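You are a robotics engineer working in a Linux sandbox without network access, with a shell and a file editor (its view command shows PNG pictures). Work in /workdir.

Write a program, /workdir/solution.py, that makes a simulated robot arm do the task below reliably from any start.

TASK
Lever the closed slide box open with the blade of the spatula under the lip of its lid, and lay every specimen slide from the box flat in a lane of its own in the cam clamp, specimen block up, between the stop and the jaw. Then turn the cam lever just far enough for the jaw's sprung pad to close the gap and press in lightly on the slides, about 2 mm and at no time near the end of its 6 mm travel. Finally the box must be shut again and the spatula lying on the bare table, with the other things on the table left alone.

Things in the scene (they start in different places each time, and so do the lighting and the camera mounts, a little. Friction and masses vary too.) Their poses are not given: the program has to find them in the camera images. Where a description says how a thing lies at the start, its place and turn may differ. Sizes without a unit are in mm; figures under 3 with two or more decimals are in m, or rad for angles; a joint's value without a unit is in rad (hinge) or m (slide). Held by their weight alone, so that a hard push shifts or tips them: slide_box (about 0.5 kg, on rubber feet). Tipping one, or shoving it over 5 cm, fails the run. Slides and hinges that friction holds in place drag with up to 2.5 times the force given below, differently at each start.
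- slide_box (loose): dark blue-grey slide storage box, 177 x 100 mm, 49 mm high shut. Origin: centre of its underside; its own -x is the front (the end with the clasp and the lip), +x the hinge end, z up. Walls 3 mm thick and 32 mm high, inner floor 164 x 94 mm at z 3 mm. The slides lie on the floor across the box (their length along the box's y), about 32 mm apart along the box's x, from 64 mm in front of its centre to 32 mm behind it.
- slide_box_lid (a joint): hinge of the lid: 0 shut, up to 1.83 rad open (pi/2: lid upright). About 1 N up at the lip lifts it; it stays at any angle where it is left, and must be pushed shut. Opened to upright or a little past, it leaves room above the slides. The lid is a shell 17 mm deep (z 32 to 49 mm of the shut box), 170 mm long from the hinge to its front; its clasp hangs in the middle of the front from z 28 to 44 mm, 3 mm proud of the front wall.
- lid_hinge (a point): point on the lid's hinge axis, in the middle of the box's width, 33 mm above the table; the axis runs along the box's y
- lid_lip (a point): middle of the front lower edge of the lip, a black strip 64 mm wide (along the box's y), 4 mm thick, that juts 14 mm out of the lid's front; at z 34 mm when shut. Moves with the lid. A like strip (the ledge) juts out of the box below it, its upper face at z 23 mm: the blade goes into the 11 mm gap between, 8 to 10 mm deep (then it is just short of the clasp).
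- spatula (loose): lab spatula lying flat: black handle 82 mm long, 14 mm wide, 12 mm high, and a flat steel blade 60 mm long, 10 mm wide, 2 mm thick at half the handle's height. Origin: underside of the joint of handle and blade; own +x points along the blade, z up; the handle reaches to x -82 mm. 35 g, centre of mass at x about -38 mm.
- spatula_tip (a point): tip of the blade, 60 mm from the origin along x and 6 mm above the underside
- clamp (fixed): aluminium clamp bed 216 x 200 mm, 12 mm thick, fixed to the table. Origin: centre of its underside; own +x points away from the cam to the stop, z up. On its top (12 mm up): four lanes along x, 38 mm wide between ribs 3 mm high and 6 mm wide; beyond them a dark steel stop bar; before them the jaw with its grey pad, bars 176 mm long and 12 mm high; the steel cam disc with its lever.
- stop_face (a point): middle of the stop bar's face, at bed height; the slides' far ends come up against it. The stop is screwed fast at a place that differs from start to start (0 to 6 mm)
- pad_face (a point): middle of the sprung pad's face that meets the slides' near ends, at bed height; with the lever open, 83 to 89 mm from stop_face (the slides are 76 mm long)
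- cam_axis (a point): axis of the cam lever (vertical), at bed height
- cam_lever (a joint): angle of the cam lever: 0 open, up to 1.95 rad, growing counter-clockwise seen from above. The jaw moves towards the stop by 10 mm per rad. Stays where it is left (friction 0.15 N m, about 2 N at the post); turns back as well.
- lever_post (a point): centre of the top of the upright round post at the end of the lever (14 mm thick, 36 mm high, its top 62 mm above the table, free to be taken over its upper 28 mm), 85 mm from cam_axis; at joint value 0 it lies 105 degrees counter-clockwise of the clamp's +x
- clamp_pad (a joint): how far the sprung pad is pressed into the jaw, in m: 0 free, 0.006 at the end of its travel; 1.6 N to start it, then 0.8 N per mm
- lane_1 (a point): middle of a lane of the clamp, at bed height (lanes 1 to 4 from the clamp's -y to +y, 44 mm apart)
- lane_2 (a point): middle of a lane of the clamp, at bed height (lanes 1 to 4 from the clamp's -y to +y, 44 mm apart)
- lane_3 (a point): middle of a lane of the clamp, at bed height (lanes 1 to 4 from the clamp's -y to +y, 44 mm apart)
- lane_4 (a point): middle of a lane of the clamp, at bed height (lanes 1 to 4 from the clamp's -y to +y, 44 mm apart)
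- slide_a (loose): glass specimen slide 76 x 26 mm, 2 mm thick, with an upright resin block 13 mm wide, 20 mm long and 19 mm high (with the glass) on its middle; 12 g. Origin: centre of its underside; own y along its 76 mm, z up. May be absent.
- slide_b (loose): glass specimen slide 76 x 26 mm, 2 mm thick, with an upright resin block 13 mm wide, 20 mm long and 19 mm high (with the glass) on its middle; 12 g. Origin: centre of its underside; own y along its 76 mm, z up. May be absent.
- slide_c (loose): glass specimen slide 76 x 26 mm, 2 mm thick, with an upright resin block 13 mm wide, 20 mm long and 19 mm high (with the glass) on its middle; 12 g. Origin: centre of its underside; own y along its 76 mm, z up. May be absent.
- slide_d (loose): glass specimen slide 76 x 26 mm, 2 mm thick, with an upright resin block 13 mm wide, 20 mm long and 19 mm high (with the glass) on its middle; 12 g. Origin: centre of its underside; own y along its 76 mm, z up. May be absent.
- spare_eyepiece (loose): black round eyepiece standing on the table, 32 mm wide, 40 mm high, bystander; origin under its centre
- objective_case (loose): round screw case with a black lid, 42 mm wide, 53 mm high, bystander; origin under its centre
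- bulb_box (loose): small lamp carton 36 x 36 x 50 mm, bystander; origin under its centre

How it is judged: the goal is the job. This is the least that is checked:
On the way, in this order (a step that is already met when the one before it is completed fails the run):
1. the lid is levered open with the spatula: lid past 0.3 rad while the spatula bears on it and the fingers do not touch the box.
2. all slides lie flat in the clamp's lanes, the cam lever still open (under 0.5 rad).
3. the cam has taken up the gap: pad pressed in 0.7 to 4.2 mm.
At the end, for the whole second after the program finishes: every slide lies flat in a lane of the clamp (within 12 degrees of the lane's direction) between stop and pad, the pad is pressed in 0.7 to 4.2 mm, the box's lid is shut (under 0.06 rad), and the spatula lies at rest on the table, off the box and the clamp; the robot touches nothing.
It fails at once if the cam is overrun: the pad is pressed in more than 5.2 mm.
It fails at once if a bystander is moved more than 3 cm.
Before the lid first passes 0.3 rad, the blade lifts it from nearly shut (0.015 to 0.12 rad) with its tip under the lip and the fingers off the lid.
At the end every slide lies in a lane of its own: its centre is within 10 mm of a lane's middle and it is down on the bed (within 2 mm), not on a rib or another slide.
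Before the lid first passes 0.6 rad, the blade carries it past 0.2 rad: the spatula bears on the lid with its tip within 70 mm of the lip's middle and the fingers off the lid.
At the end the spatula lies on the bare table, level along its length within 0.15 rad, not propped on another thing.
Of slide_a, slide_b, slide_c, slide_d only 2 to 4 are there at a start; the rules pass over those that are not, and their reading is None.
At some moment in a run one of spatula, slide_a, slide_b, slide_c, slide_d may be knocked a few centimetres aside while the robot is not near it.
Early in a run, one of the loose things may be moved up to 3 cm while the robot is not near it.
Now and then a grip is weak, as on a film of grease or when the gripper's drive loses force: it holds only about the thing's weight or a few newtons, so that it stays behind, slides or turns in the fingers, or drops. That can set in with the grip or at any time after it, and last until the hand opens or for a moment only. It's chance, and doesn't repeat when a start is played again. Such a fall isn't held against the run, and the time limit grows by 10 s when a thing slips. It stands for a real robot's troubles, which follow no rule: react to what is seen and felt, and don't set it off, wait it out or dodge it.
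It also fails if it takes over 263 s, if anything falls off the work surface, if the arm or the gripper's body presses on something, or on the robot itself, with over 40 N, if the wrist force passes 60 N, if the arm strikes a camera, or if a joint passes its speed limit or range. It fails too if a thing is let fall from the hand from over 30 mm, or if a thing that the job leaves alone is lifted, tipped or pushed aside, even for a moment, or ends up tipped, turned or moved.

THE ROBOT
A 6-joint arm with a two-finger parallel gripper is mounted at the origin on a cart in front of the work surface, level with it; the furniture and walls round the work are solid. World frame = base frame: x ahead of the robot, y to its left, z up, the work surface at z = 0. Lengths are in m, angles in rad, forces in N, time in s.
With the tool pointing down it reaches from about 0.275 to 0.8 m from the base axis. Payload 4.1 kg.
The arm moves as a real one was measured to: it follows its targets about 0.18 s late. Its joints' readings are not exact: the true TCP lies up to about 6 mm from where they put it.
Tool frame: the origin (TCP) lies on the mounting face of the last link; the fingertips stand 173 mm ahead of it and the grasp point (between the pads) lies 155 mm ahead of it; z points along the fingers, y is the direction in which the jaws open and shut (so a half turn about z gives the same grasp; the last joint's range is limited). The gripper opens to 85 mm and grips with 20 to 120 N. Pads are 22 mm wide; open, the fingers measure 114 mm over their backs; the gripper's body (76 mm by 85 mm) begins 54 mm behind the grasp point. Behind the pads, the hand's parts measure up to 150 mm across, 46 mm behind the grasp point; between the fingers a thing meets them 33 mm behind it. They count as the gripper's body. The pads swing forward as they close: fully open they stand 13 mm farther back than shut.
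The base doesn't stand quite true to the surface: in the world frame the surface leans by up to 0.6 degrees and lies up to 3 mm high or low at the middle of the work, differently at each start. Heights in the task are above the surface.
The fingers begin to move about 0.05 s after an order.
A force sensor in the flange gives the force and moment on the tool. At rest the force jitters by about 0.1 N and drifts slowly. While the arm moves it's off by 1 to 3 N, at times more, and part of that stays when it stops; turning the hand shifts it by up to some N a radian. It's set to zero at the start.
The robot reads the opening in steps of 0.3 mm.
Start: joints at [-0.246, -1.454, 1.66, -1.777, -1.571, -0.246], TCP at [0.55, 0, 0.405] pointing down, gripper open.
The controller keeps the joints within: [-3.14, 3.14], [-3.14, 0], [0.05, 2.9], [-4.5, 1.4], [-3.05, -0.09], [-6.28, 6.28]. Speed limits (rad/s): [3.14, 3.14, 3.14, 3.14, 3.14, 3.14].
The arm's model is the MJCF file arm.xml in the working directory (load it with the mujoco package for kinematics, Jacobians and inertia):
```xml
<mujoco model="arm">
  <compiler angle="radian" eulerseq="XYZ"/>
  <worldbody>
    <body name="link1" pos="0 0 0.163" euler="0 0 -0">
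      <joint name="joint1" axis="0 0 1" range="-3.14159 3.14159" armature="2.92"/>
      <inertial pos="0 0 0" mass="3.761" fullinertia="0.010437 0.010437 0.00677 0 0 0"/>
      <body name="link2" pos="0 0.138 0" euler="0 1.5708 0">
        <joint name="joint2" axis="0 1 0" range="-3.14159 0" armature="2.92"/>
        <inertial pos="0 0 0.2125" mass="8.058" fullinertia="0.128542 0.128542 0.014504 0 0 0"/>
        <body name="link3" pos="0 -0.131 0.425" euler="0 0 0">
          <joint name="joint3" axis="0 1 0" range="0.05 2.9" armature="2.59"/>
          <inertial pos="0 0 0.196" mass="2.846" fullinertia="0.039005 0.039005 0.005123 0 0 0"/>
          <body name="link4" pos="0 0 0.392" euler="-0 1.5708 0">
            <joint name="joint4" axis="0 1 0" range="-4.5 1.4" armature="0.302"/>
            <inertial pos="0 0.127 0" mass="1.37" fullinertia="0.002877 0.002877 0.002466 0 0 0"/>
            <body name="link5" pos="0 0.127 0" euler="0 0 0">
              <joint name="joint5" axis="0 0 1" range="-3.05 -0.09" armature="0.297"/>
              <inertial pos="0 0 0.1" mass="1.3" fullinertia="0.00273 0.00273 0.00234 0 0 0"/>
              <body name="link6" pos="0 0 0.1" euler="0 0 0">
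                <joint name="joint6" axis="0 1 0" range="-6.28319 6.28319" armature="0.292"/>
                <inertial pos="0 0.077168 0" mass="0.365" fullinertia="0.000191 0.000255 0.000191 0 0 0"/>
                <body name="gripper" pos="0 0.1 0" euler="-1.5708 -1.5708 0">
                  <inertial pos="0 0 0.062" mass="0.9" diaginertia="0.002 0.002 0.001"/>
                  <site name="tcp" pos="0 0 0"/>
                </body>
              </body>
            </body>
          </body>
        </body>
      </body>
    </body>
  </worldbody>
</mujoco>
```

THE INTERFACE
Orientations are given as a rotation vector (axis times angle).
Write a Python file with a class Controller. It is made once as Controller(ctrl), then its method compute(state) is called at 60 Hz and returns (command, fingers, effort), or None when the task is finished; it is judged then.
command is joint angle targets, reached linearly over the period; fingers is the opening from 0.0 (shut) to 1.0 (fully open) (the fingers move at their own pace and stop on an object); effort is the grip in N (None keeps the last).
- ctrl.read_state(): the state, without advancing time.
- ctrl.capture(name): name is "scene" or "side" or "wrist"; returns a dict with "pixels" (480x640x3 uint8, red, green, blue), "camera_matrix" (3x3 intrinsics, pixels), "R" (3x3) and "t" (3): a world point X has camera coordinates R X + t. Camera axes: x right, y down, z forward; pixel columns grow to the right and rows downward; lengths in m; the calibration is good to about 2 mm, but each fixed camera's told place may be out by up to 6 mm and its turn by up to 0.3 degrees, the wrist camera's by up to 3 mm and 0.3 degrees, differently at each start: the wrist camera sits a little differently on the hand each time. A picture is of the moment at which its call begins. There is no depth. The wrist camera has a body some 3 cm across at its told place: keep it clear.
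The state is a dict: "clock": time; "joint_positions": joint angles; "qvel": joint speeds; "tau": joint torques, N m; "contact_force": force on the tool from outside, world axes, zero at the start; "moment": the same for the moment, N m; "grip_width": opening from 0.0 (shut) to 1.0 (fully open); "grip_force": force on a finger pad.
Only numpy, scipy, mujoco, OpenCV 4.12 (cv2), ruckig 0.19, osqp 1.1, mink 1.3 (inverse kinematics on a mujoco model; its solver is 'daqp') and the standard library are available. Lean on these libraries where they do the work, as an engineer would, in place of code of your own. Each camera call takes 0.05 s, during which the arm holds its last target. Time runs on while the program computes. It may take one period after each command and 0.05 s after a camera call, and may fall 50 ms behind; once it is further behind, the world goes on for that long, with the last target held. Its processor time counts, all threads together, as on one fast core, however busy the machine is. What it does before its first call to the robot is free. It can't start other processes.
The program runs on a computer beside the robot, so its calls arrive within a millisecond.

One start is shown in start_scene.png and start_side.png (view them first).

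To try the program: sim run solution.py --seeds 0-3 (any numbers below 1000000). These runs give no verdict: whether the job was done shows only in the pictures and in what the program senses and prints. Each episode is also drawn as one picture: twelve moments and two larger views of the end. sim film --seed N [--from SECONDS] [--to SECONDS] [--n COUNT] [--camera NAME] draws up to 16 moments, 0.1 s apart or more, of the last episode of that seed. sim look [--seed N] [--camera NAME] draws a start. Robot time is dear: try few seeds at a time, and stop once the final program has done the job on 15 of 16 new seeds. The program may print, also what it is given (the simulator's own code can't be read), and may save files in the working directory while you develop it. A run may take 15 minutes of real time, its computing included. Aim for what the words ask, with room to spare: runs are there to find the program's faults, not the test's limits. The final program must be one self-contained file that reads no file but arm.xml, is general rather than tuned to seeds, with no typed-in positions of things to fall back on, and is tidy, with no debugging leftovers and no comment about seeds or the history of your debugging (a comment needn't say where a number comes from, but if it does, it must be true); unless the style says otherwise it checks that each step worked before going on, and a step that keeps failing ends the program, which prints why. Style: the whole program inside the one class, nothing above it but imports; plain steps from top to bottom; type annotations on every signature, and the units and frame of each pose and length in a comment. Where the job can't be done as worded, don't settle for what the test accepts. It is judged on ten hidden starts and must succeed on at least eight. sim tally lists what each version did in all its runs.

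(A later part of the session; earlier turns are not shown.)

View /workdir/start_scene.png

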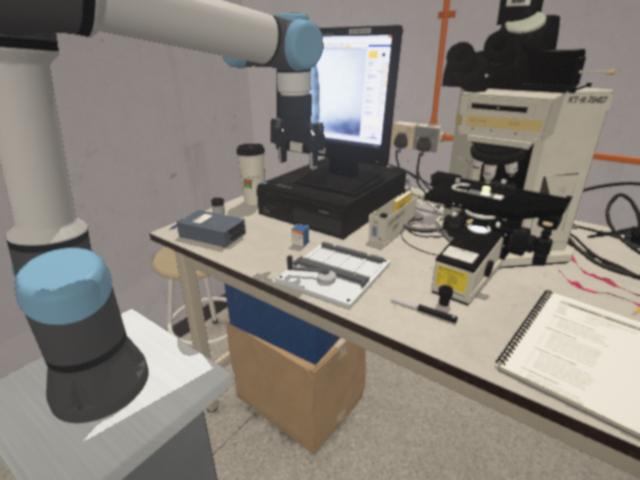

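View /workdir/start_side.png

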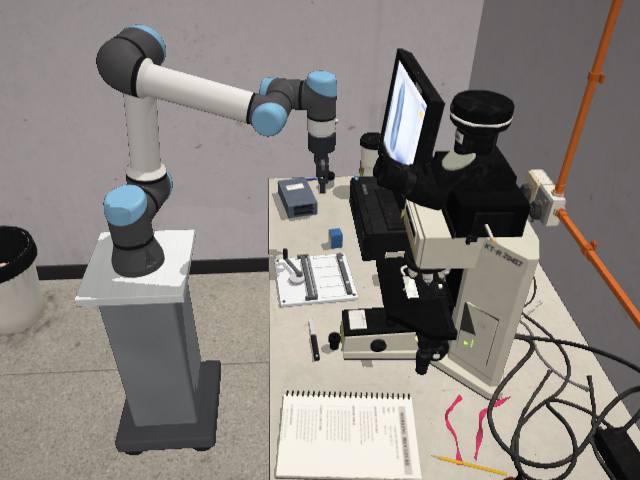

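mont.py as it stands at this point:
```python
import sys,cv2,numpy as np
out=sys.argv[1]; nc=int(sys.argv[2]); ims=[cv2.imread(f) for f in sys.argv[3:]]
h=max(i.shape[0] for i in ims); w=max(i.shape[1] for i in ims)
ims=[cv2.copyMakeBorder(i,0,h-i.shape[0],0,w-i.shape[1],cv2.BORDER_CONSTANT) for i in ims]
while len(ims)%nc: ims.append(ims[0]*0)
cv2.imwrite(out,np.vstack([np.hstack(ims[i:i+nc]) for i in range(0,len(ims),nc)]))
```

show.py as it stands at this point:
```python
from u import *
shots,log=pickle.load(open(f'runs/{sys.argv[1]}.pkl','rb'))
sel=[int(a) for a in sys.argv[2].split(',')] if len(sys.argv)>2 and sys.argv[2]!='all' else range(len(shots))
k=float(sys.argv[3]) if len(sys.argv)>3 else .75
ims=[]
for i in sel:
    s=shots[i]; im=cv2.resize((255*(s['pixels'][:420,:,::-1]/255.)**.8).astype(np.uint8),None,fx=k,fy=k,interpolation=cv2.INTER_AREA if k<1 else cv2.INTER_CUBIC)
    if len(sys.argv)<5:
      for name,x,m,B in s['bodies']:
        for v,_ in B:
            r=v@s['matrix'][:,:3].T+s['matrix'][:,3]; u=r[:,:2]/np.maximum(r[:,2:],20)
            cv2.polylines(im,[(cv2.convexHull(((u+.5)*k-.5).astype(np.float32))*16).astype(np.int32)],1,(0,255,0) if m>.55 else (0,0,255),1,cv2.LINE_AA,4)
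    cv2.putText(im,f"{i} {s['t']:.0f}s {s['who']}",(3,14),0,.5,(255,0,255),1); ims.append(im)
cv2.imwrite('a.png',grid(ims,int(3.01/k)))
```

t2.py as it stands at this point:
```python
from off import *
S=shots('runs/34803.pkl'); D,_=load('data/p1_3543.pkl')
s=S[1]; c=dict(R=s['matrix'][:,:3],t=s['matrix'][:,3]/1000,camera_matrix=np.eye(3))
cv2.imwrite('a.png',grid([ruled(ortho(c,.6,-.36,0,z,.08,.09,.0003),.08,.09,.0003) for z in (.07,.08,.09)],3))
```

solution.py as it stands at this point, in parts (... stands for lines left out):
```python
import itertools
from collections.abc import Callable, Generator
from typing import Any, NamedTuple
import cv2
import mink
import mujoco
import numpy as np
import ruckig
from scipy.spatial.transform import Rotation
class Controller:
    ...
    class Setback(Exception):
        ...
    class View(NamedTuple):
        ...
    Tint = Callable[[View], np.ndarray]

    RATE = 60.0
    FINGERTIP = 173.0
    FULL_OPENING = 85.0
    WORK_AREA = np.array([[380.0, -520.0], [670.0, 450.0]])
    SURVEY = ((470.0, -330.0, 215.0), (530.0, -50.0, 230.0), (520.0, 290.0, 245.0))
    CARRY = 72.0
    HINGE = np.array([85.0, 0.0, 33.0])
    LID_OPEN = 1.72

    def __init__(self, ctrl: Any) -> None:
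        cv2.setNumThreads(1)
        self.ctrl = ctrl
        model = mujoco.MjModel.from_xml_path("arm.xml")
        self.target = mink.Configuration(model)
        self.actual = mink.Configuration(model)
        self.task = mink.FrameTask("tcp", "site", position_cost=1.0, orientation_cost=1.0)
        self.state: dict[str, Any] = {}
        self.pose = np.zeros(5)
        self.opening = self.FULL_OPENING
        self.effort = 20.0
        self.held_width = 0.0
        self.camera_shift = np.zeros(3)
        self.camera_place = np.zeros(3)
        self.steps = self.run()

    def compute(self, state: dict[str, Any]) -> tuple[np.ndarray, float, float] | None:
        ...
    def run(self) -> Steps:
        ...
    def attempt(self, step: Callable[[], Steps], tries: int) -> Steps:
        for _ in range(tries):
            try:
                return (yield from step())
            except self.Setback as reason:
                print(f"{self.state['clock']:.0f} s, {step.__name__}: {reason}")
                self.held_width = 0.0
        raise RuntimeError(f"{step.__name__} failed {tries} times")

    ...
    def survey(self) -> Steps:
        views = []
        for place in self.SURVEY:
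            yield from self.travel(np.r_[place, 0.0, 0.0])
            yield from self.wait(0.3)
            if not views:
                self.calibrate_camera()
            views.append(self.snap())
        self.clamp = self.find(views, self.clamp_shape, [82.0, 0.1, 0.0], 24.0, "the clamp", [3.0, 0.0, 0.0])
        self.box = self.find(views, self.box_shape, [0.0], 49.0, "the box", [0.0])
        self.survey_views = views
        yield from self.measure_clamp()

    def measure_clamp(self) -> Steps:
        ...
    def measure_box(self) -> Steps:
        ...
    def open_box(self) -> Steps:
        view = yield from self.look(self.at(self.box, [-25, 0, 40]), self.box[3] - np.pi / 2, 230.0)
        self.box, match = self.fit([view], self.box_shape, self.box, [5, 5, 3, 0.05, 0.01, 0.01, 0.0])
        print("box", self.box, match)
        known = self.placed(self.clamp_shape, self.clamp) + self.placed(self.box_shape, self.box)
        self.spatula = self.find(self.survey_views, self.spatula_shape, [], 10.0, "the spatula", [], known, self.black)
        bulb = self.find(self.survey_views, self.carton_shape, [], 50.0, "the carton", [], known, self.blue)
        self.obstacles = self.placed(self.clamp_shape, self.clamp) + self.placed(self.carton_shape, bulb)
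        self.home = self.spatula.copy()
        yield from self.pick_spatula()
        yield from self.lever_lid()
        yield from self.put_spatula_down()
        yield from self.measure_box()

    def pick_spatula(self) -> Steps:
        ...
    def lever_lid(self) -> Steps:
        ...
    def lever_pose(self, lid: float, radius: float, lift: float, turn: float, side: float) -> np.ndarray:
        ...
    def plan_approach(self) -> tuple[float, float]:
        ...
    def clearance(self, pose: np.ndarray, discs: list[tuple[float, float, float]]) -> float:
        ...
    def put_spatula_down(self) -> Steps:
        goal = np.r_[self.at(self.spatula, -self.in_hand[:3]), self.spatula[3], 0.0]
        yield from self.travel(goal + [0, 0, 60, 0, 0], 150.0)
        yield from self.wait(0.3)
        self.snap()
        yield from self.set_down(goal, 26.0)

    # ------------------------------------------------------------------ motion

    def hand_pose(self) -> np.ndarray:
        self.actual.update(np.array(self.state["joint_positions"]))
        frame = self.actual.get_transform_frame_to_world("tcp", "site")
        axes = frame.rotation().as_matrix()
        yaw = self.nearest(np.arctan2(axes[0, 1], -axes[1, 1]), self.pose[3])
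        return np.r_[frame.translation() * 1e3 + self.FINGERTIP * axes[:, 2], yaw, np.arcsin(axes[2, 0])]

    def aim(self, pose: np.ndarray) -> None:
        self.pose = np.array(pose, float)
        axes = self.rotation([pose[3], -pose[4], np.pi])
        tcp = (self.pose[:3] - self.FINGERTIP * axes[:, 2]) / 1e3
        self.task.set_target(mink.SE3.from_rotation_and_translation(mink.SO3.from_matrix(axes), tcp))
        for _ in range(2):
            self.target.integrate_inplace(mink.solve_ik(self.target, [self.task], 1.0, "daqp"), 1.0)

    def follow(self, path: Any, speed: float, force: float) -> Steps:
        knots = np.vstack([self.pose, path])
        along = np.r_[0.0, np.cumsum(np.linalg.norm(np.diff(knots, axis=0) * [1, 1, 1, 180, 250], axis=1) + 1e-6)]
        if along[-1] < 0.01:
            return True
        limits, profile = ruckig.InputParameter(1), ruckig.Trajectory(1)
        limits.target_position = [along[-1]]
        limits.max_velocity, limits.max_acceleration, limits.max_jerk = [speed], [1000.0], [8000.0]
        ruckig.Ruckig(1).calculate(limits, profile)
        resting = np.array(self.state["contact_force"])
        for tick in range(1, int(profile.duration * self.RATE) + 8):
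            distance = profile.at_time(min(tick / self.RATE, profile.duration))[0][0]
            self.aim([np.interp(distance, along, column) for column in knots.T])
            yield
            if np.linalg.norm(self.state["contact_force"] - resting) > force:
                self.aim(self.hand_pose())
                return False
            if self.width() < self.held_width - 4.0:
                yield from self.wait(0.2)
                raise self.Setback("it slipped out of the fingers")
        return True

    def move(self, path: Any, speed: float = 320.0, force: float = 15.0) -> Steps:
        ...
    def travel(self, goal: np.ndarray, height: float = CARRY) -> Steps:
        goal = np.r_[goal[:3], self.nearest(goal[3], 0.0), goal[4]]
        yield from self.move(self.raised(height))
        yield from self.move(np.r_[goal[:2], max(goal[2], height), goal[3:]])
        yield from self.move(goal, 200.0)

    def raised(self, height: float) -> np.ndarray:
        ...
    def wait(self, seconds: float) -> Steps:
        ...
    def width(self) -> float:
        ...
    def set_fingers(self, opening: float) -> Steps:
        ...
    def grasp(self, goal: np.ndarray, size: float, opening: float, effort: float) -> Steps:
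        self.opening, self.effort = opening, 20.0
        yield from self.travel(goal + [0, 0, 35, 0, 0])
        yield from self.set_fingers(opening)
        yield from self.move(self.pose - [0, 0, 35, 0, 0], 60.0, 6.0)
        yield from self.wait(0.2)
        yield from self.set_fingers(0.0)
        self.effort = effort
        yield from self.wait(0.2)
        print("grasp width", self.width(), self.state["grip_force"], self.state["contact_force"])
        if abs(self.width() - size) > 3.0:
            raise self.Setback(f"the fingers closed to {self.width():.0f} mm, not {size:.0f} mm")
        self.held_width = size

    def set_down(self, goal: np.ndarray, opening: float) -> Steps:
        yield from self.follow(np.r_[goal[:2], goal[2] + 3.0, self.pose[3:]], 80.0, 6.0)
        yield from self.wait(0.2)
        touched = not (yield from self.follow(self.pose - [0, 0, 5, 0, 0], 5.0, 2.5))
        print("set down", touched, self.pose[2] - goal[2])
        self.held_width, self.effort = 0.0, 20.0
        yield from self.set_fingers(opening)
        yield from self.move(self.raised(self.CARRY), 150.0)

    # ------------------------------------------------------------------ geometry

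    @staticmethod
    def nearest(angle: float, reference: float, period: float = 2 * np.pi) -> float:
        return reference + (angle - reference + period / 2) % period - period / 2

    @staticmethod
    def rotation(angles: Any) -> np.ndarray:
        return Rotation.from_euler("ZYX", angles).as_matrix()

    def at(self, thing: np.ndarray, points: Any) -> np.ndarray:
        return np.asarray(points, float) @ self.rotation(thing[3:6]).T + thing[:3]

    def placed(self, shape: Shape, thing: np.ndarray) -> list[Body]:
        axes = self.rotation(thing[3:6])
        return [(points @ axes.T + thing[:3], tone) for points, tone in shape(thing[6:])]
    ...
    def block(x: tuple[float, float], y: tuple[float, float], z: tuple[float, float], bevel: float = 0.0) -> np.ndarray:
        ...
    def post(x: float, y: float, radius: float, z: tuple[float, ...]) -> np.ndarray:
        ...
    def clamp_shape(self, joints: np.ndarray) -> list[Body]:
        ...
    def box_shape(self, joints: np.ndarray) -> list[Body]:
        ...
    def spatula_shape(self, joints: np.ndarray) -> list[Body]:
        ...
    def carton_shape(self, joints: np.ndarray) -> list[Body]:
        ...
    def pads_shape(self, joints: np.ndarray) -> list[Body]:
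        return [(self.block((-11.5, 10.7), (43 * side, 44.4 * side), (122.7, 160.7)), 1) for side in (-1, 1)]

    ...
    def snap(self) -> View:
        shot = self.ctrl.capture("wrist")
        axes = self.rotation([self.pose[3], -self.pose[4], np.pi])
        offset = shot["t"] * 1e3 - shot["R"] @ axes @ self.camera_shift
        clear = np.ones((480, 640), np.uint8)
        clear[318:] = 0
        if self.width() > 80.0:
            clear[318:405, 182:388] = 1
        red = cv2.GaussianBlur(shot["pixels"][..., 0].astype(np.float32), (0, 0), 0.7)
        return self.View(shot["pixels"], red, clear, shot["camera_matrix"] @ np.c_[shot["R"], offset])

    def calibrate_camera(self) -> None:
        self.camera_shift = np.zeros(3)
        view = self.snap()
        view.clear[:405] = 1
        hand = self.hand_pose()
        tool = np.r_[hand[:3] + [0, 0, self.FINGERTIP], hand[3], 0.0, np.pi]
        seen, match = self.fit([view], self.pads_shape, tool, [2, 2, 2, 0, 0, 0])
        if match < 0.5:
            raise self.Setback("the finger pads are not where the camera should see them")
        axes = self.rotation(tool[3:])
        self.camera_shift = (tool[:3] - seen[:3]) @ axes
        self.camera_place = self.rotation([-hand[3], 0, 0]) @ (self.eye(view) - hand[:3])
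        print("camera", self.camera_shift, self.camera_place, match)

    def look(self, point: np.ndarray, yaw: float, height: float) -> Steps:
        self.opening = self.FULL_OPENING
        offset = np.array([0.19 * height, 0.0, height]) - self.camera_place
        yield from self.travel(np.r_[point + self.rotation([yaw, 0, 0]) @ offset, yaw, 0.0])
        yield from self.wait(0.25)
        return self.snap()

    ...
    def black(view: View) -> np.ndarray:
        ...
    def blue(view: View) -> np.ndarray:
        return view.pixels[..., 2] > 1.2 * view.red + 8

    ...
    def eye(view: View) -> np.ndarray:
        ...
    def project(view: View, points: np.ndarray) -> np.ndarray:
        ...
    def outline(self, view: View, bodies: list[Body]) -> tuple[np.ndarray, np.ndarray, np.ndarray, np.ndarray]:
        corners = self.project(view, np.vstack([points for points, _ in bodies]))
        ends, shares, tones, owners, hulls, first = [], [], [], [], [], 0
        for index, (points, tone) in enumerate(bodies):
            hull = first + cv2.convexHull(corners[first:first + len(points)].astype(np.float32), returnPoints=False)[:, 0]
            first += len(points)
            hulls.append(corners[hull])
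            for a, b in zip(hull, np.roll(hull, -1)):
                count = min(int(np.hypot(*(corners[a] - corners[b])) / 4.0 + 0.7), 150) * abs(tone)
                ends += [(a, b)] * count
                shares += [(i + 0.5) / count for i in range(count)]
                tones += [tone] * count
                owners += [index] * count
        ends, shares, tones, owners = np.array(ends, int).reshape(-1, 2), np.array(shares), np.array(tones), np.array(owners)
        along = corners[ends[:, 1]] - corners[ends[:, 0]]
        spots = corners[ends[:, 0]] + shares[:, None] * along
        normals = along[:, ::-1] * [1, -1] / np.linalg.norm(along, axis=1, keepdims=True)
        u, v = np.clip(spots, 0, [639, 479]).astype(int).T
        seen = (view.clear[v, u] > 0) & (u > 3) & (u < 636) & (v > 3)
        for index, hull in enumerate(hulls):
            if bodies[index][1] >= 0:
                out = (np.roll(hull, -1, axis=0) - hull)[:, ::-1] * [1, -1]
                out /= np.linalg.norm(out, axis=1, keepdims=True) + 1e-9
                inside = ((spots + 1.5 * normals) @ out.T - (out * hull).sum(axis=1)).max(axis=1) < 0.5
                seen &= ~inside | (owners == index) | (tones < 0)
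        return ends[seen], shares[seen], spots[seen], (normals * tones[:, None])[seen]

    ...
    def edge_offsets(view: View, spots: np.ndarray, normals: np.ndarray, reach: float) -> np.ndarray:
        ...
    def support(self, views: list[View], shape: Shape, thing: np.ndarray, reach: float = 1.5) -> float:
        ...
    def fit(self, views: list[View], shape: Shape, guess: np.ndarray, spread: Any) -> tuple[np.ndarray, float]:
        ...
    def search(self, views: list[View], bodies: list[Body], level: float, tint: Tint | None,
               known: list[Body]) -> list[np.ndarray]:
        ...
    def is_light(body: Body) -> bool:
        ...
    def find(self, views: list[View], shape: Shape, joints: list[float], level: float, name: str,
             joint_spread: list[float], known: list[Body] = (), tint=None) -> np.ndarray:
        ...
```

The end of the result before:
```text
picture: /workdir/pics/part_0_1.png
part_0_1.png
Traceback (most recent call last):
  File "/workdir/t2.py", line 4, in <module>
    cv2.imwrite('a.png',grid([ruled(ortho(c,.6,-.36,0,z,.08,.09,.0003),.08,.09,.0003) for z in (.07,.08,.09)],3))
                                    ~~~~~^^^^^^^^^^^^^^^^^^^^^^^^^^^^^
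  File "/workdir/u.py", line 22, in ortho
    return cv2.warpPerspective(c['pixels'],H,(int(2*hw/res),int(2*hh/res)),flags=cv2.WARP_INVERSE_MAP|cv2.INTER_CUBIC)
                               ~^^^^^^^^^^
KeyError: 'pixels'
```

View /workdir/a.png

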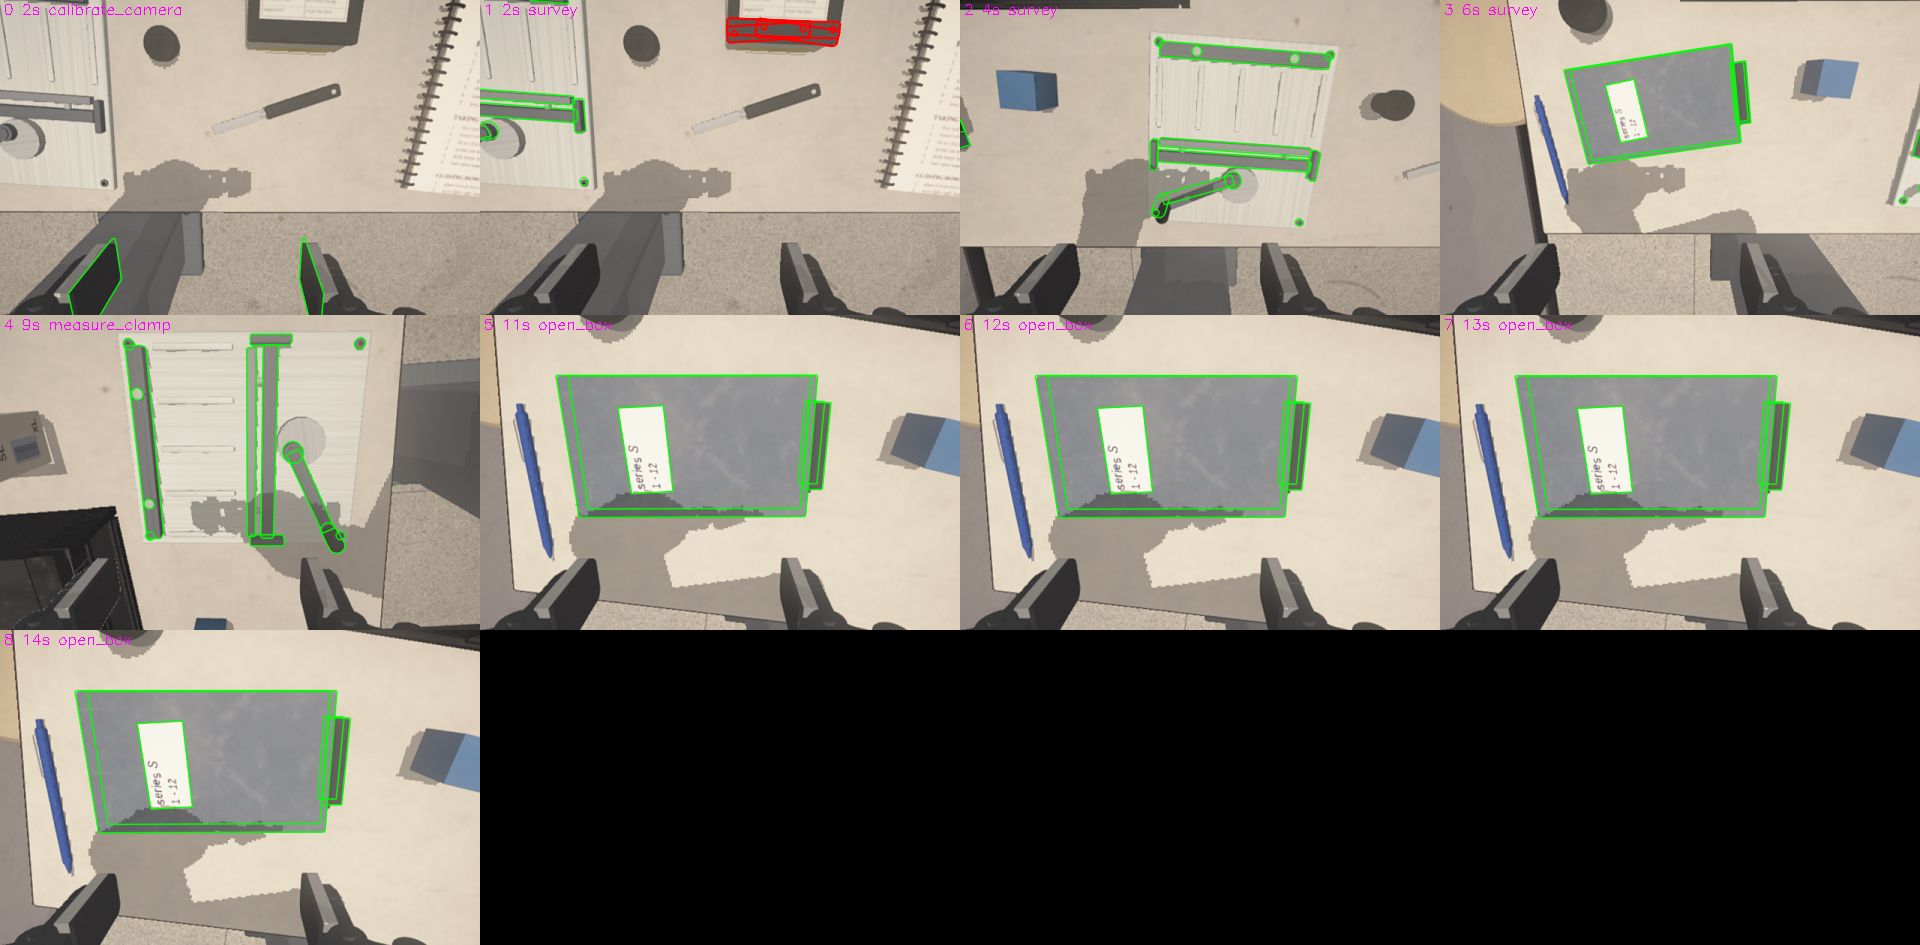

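```bash
cd /workdir; sed -i "s/camera_matrix=np.eye(3))/camera_matrix=np.eye(3),pixels=s['pixels'])/" t2.py; python3 t2.py; python3 mont.py b.png 1 a.png pics/part_0_1.png
```

View /workdir/b.png

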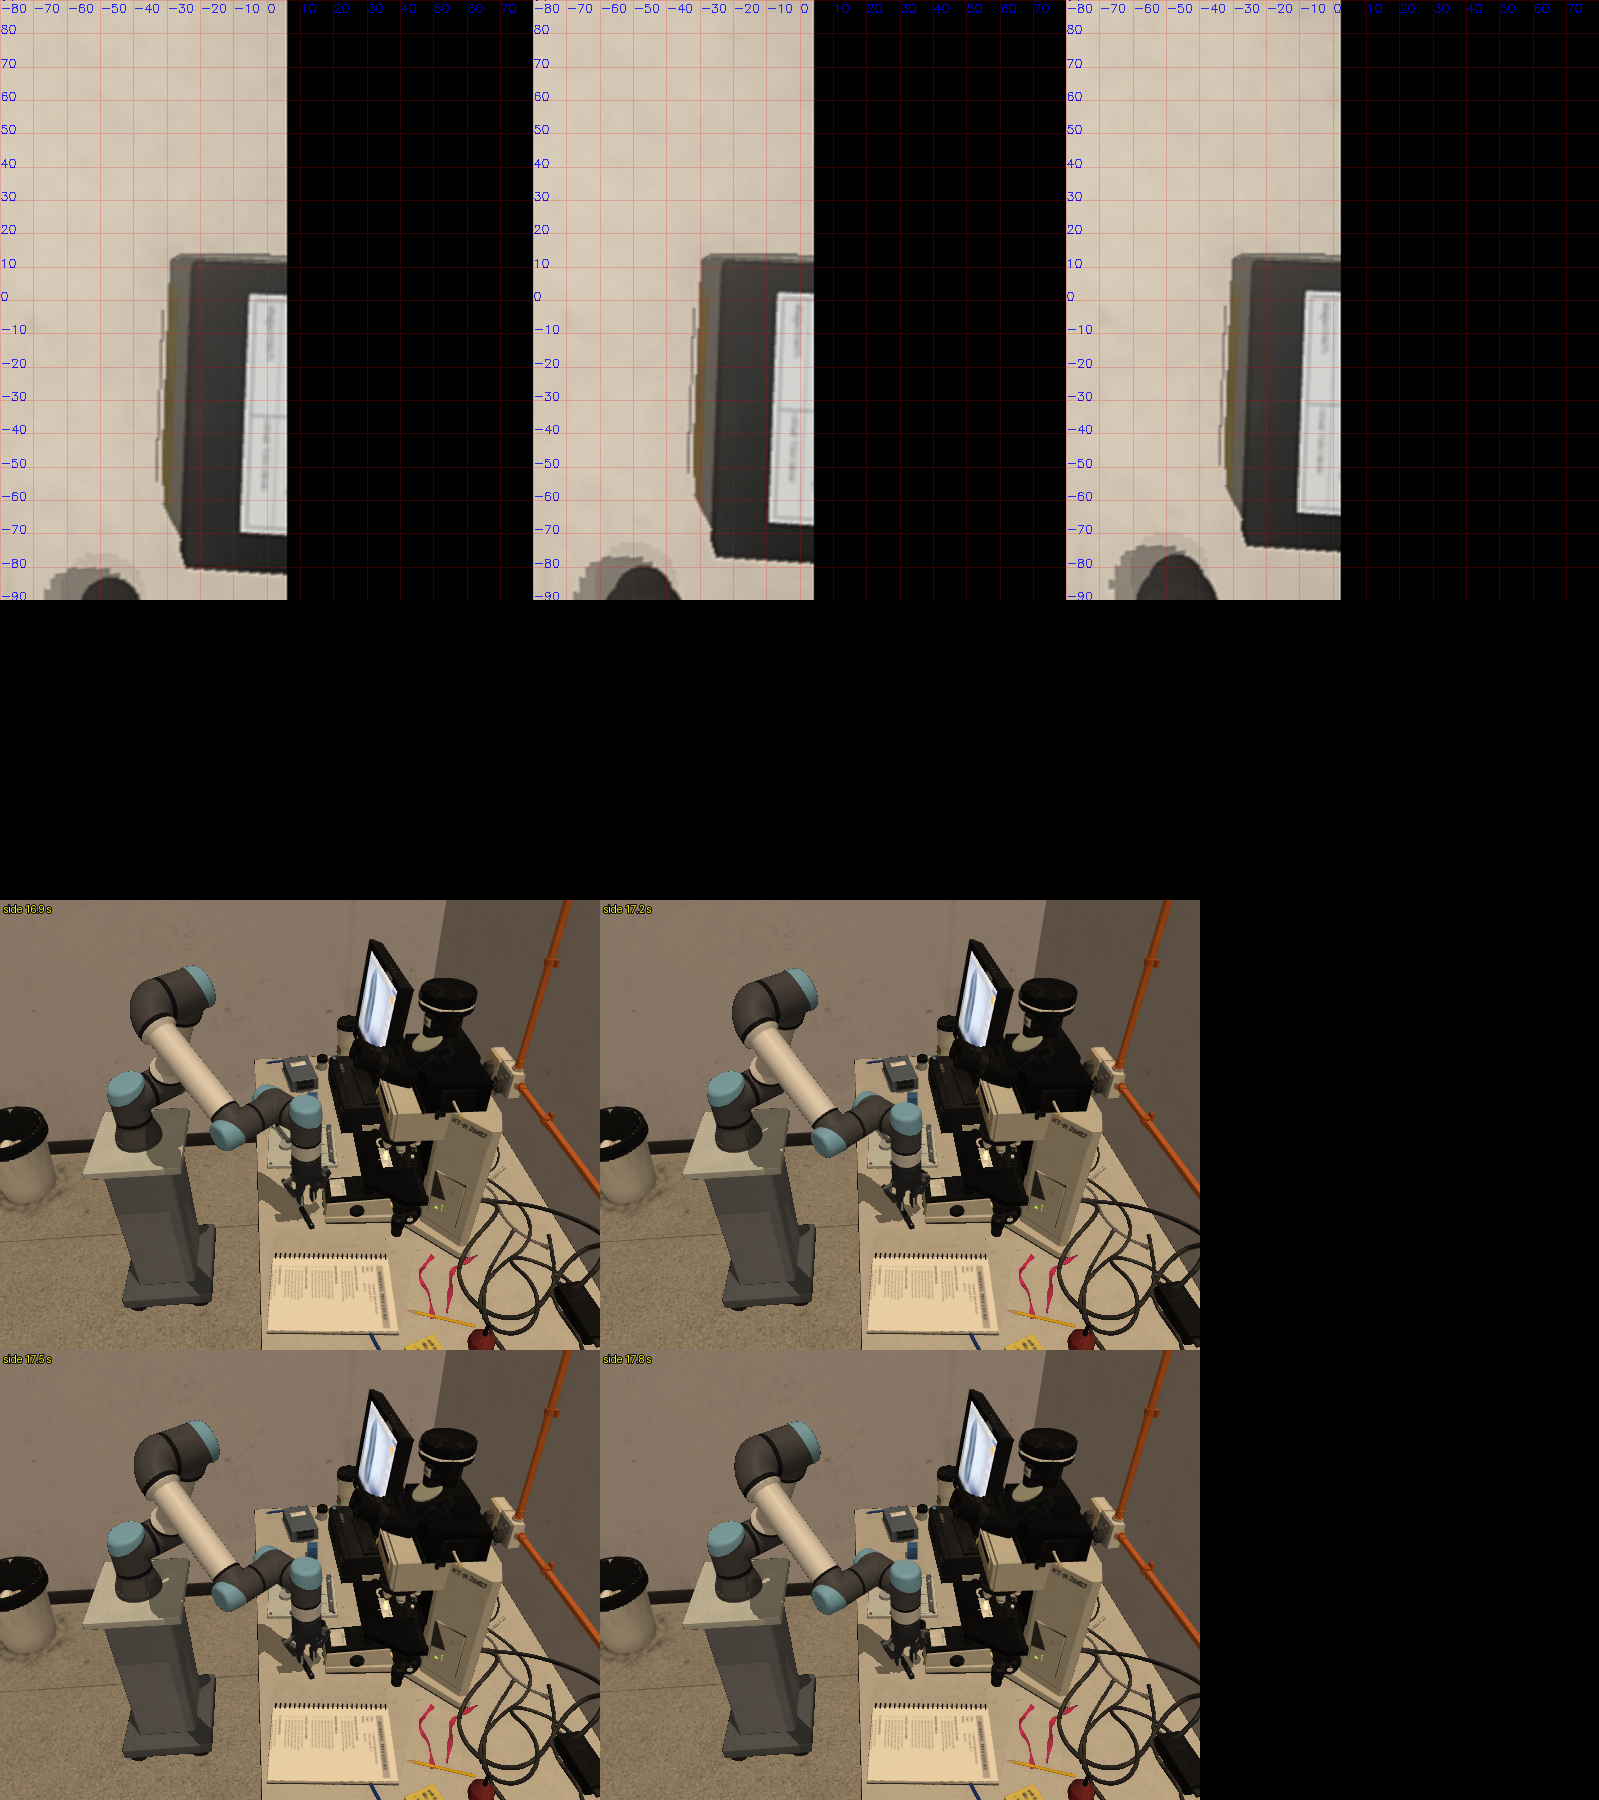

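```bash
cd /workdir; python3 - <<'E'
s=open('solution.py').read()
def rep(a,b,new):
    global s
    i=s.index(a); j=s.index(b,i); s=s[:i]+new+s[j:]
s=s.replace("self.pose = np.zeros(5)","self.pose = np.zeros(6)").replace("np.r_[place, 0.0, 0.0])","np.r_[place, 0.0, 0.0, 0.0])")
s=s.replace("    CARRY = 72.0","    FURNITURE = (((570.0, 700.0), (-445.0, -343.0), (0.0, 82.0)), ((670.0, 900.0), (-70.0, 400.0), (0.0, 110.0)), ((655.0, 900.0), (-450.0, -230.0), (0.0, 190.0)))\n    FLIP = np.diag([1.0, -1.0, -1.0])\n    CARRY = 72.0")
s=s.replace("                self.held_width = 0.0\n","                self.held_width = 0.0\n                yield from self.wait(0.3)\n                yield from self.follow(self.raised(self.CARRY), 100.0, 40.0)\n")
rep("        self.obstacles =","    # ------------------------------------------------------------------ motion",'''        self.obstacles = self.placed(self.clamp_shape, self.clamp) + self.placed(self.carton_shape, bulb) + [(self.block(*f), 0) for f in self.FURNITURE]
        self.home = self.spatula.copy()
        yield from self.pick_spatula()
        yield from self.lever_lid()
        yield from self.put_spatula_down()
        yield from self.measure_box()

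    def pick_spatula(self) -> Steps:
        yaw = self.spatula[3]
        first = yield from self.look(self.at(self.spatula, [-10, 0, 6]), yaw, 270.0)
        second = yield from self.look(self.at(self.spatula, [-50, 0, 6]), yaw, 230.0)
        self.spatula, match = self.fit([first, second], self.spatula_shape, self.spatula, [10, 10, 3, 0.1, 0.01, 0.0])
        print("spatula", self.spatula, match)
        options = []
        for along, lean in itertools.product(range(-62, -33, 4), np.arange(-0.35, 0.36, 0.05)):
            goal = np.r_[self.at(self.spatula, [along, 0, 1.5 + 19.0 * abs(np.sin(lean))]), self.spatula[3], 0.0, lean]
            room = self.clearance(goal, self.hand_spheres(24.0))
            options.append((min(room, 8.0) - 12.0 * abs(lean) - 0.05 * abs(along + 42), room, along, goal))
        _, room, along, goal = options[np.argmax([option[0] for option in options])]
        print("grasp room", room, along, goal)
        self.rest = goal.copy()
        yield from self.grasp(goal, 14.0, 24.0, 80.0)
        self.in_hand = np.r_[-along, 0.0, -1.5 - 12.0 * abs(goal[5]), 0.0, 0.0, 0.0]
        yield from self.move(self.raised(self.CARRY), 150.0)
        yield from self.wait(0.3)
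        self.snap()

    def lever_lid(self) -> Steps:
        turn, side = self.plan_approach()
        print("approach", turn, side)
        start = self.box[6]
        outside = self.lever_pose(start, 192.0, -4.5, turn, side)
        yield from self.travel(self.lifted(outside, 12.0), self.CARRY + 5)
        yield from self.move(outside, 60.0, 8.0)
        yield from self.wait(0.3)
        self.snap()
        yield from self.move(self.lever_pose(start, 175.0, -4.5, turn, side), 25.0, 6.0)
        yield from self.wait(0.3)
        self.snap()
        angles = np.linspace(start, self.LID_OPEN, 60)
        radii = np.interp(angles - start, [0.0, 0.2, 0.6], [175.0, 175.5, 178.0])
        arc = [self.lever_pose(a, r, 0.0, turn, side) for a, r in zip(angles, radii)]
        yield from self.move(arc[:8], 40.0, 10.0)
        yield from self.wait(0.3)
        self.snap()
        yield from self.move(arc[8:], 90.0, 10.0)
        yield from self.wait(0.3)
        self.snap()
        yield from self.move(self.pose + np.r_[self.at(self.box, [-50, 0, 0]) - self.box[:3], 0, 0, 0], 200.0)

    def lever_pose(self, lid: float, radius: float, lift: float, turn: float, side: float) -> np.ndarray:
        corner = self.HINGE + self.rotation([0, lid, 0]) @ [-radius, side, lift]
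        tip = self.at(self.box, corner - [5.0 * abs(np.sin(turn)), 0, 0])
        yaw = self.box[3] + turn
        return np.r_[tip - self.rotation([yaw, 0, 0]) @ self.at(self.in_hand, [60, 0, 6]), yaw, 0.0, 0.0]

    def plan_approach(self) -> tuple[float, float]:
        spheres = np.vstack([self.hand_spheres(14.0), [[*self.at(self.in_hand, [x, 0, 6]), 8.0] for x in range(-76, 60, 8)]])
        options = []
        for turn, side in itertools.product(np.radians(np.arange(-65, 66, 5)), (-20, -10, 0, 10, 20)):
            room = min(self.clearance(self.lever_pose(self.box[6], r, -4.5, turn, side), spheres) for r in (175, 192))
            options.append((min(room, 15.0) - 8.0 * abs(turn) - 0.1 * abs(side), room, turn, side))
        _, room, turn, side = max(options)
        print("room", room)
        if room < 2.0:
            raise self.Setback("there is no room to bring the blade under the lip")
        return turn, side

    @staticmethod
    def hand_spheres(opening: float) -> np.ndarray:
        pad = opening / 2
        finger = [(pad + 3, 5, 5), (pad + 5, 14, 7), (pad + 7, 25, 10), (pad + 13, 38, 11), (pad + 22, 51, 11),
                  (pad / 2 + 39, 70, 12), (56, 90, 13)]
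        return np.array([(x, side * y, z, r) for y, z, r in finger for x in (-6, 6) for side in (-1, 1)]
                        + [(0, 0, 110, 44), (0, 0, 170, 44), (84, -16, 143, 22)], float)

    def clearance(self, pose: np.ndarray, spheres: np.ndarray) -> float:
        centres, room = self.at(pose, spheres[:, :3]), np.inf
        for points, _ in self.obstacles:
            hull = cv2.convexHull(points[:, :2].astype(np.float32))[:, 0]
            gaps = np.maximum(self.outside(hull, centres[:, :2]), centres[:, 2] - points[:, 2].max())
            room = min(room, float((gaps - spheres[:, 3]).min()))
        return room

    @staticmethod
    def outside(hull: np.ndarray, spots: np.ndarray) -> np.ndarray:
        normals = (np.roll(hull, -1, axis=0) - hull)[:, ::-1] * [1, -1]
        normals = normals / (np.linalg.norm(normals, axis=1, keepdims=True) + 1e-9)
        return (spots @ normals.T - (normals * hull).sum(axis=1)).max(axis=1)

    def put_spatula_down(self) -> Steps:
        yield from self.travel(self.lifted(self.rest, 70.0), 150.0)
        yield from self.wait(0.3)
        self.snap()
        yield from self.set_down(self.rest, 24.0)

''')
rep("    def hand_pose(","        self.task.set_target",'''    def hand_pose(self) -> np.ndarray:
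        self.actual.update(np.array(self.state["joint_positions"]))
        frame = self.actual.get_transform_frame_to_world("tcp", "site")
        axes = frame.rotation().as_matrix() @ self.FLIP
        yaw, pitch, roll = Rotation.from_matrix(axes).as_euler("ZYX")
        return np.r_[frame.translation() * 1e3 - self.FINGERTIP * axes[:, 2], self.nearest(yaw, self.pose[3]), pitch, roll]

    def aim(self, pose: np.ndarray) -> None:
        self.pose = np.array(pose, float)
        axes = self.rotation(self.pose[3:]) @ self.FLIP
        tcp = (self.pose[:3] - self.FINGERTIP * axes[:, 2]) / 1e3
''')
s=s.replace("[1, 1, 1, 180, 250]","[1, 1, 1, 180, 250, 250]").replace("self.nearest(goal[3], 0.0), goal[4]]","self.nearest(goal[3], 0.0), goal[4:]]")
s=s.replace("goal + [0, 0, 35, 0, 0]","self.lifted(goal, 35.0)").replace("self.pose - [0, 0, 35, 0, 0]","self.lifted(self.pose, -35.0)").replace("self.pose - [0, 0, 5, 0, 0]","self.lifted(self.pose, -5.0)")
s=s.replace("    def wait(","""    @staticmethod
    def lifted(pose: np.ndarray, rise: float) -> np.ndarray:
        return pose + [0, 0, rise, 0, 0, 0]

    def wait(""")
rep("        axes = self.rotation([self.pose[3], -self.pose[4], np.pi])\n        offset","        clear =",'''        offset = shot["t"] * 1e3 - shot["R"] @ self.rotation(self.pose[3:]) @ self.camera_shift
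''')
rep("        tool = np.r_[hand","        print(\"camera\"",'''        seen, match = self.fit([view], self.pads_shape, hand, [2, 2, 2, 0, 0, 0])
        if match < 0.5:
            raise self.Setback("the finger pads are not where the camera should see them")
        self.camera_shift = (hand[:3] - seen[:3]) @ self.rotation(hand[3:])
        self.camera_place = (self.eye(view) - seen[:3]) @ self.rotation(hand[3:])
''')
s=s.replace("(122.7, 160.7)","(12.3, 50.3)")
rep("        self.opening = self.FULL_OPENING\n        offset","        yield from self.wait(0.25)",'''        offset = np.array([0.19 * height, 0.0, height]) - self.camera_place
        yield from self.move(self.raised(self.CARRY))
        self.opening = self.FULL_OPENING
        yield from self.travel(np.r_[point + self.rotation([yaw, 0, 0]) @ offset, yaw, 0.0, 0.0])
''')
rep("                out = (np.roll(hull","                seen &= ~inside",'''                inside = self.outside(hull, spots + 1.5 * normals) < 0.5
''')
s=s.replace("return view.pixels[..., 2] > 1.2 * view.red + 8","return cv2.morphologyEx(np.uint8(view.pixels[..., 2] > 1.2 * view.red + 8), cv2.MORPH_OPEN, np.ones((19, 19)))")
open('solution.py','w').write(s)
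E
cat > devtail.py <<'E'


import pickle, os, traceback, time, sys
np.set_printoptions(precision=3, suppress=True, linewidth=170)
Base = Controller
class Controller(Base):
    def __init__(self, ctrl):
        super().__init__(ctrl); self.keep = []; self.out = None
    def emit(self, *a):
        pickle.dump(a, self.out); self.out.flush()
    def snap(self):
        v = super().snap(); f = sys._getframe(1)
        if f.f_code.co_name == 'look': f = f.f_back
        self.keep.append(v.pixels)
        self.emit('shot', dict(t=self.state['clock'], who=f.f_code.co_name, pixels=v.pixels, matrix=v.matrix, clear=v.clear, pose=self.pose.copy(), id=id(v.pixels), bodies=[]))
        return v
    def fit(self, views, shape, guess, spread, *a, **k):
        r = super().fit(views, shape, guess, spread, *a, **k)
        self.emit('fit', [id(v.pixels) for v in views], (shape.__name__, r[0], r[1], self.placed(shape, r[0])))
        return r
    def compute(self, state):
        if self.out is None:
            key = int(1e5 * abs(self.ctrl.capture('scene')['t'][0])); print('key', key)
            self.out = open(f'runs/{key}.run', 'wb')
        self.emit('log', np.r_[state['clock'], self.pose, state['contact_force'], state['grip_width'] * 85, state['grip_force'], state['joint_positions']])
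        try: return super().compute(state)
        except Exception: print(traceback.format_exc())
E
cat >> u.py <<'E'
def run(key):
    f=open(f'runs/{key}.run','rb'); shots=[]; log=[]
    while True:
        try: a=pickle.load(f)
        except Exception: break
        if a[0]=='shot': shots.append(a[1])
        elif a[0]=='log': log.append(a[1])
        else:
            for s in shots:
                if s['id'] in a[1]: s['bodies'].append(a[2])
    return shots,np.array(log)
E
sed -i "s/^shots,log=.*/shots,log=run(sys.argv[1])/" show.py
cat solution.py devtail.py devextra.py > dev.py; sim run dev.py --seeds 1; python3 show.py 35893
```

View /workdir/a.png

```text
seed 1: ran (46.4 s, 1.45 s of it while the program computed)
  peaks (forces smoothed over 0.04 s; joint_speed as a share of its limit): {'wrist_N': 8.06, 'joint_speed': 0.49}
  printed:
    key 35893
    camera [ 0.794 -1.576 -1.32 ] [ 84.381 -17.831 141.756] 0.8353373770552494
    the clamp [ 537.272 -100.503   -0.725   -0.074    0.       0.      84.136    0.1      0.   ] [0.77]
    the box [566.845 305.162   0.277   1.716   0.      0.      0.   ] [0.96]
    clamp [ 538.005 -100.85     1.362   -0.07     0.       0.001   83.904    0.194    0.   ] 0.9036671680438927
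    box [566.746 304.94    0.108   1.715  -0.01    0.008   0.   ] 0.9697138587818969
    the spatula [ 509.138 -367.66    -1.913    1.887    0.       0.   ] [0.92]
    the carton [594.474 119.533  -1.195  -3.232   0.      0.   ] [0.91]
    spatula [ 508.902 -368.353   -0.43     1.887    0.001    0.   ] 0.9282087957655025
    grasp room 7.966164060785445 -34 [ 519.468 -400.666    4.867    1.887    0.      -0.2  ]
    grasp width 11.50784543325527 76.42388326115906 [-1.451  9.076  6.023]
    room 14.909327832463987
    approach -0.5235987755982988 20
    set down True 0.6213299266573253
    box [566.131 305.373  -0.319   1.715  -0.007   0.007   1.711] 0.9478756359245277
seed 1 drawn, picture: /workdir/pics/film_21_1.png
1 run
```

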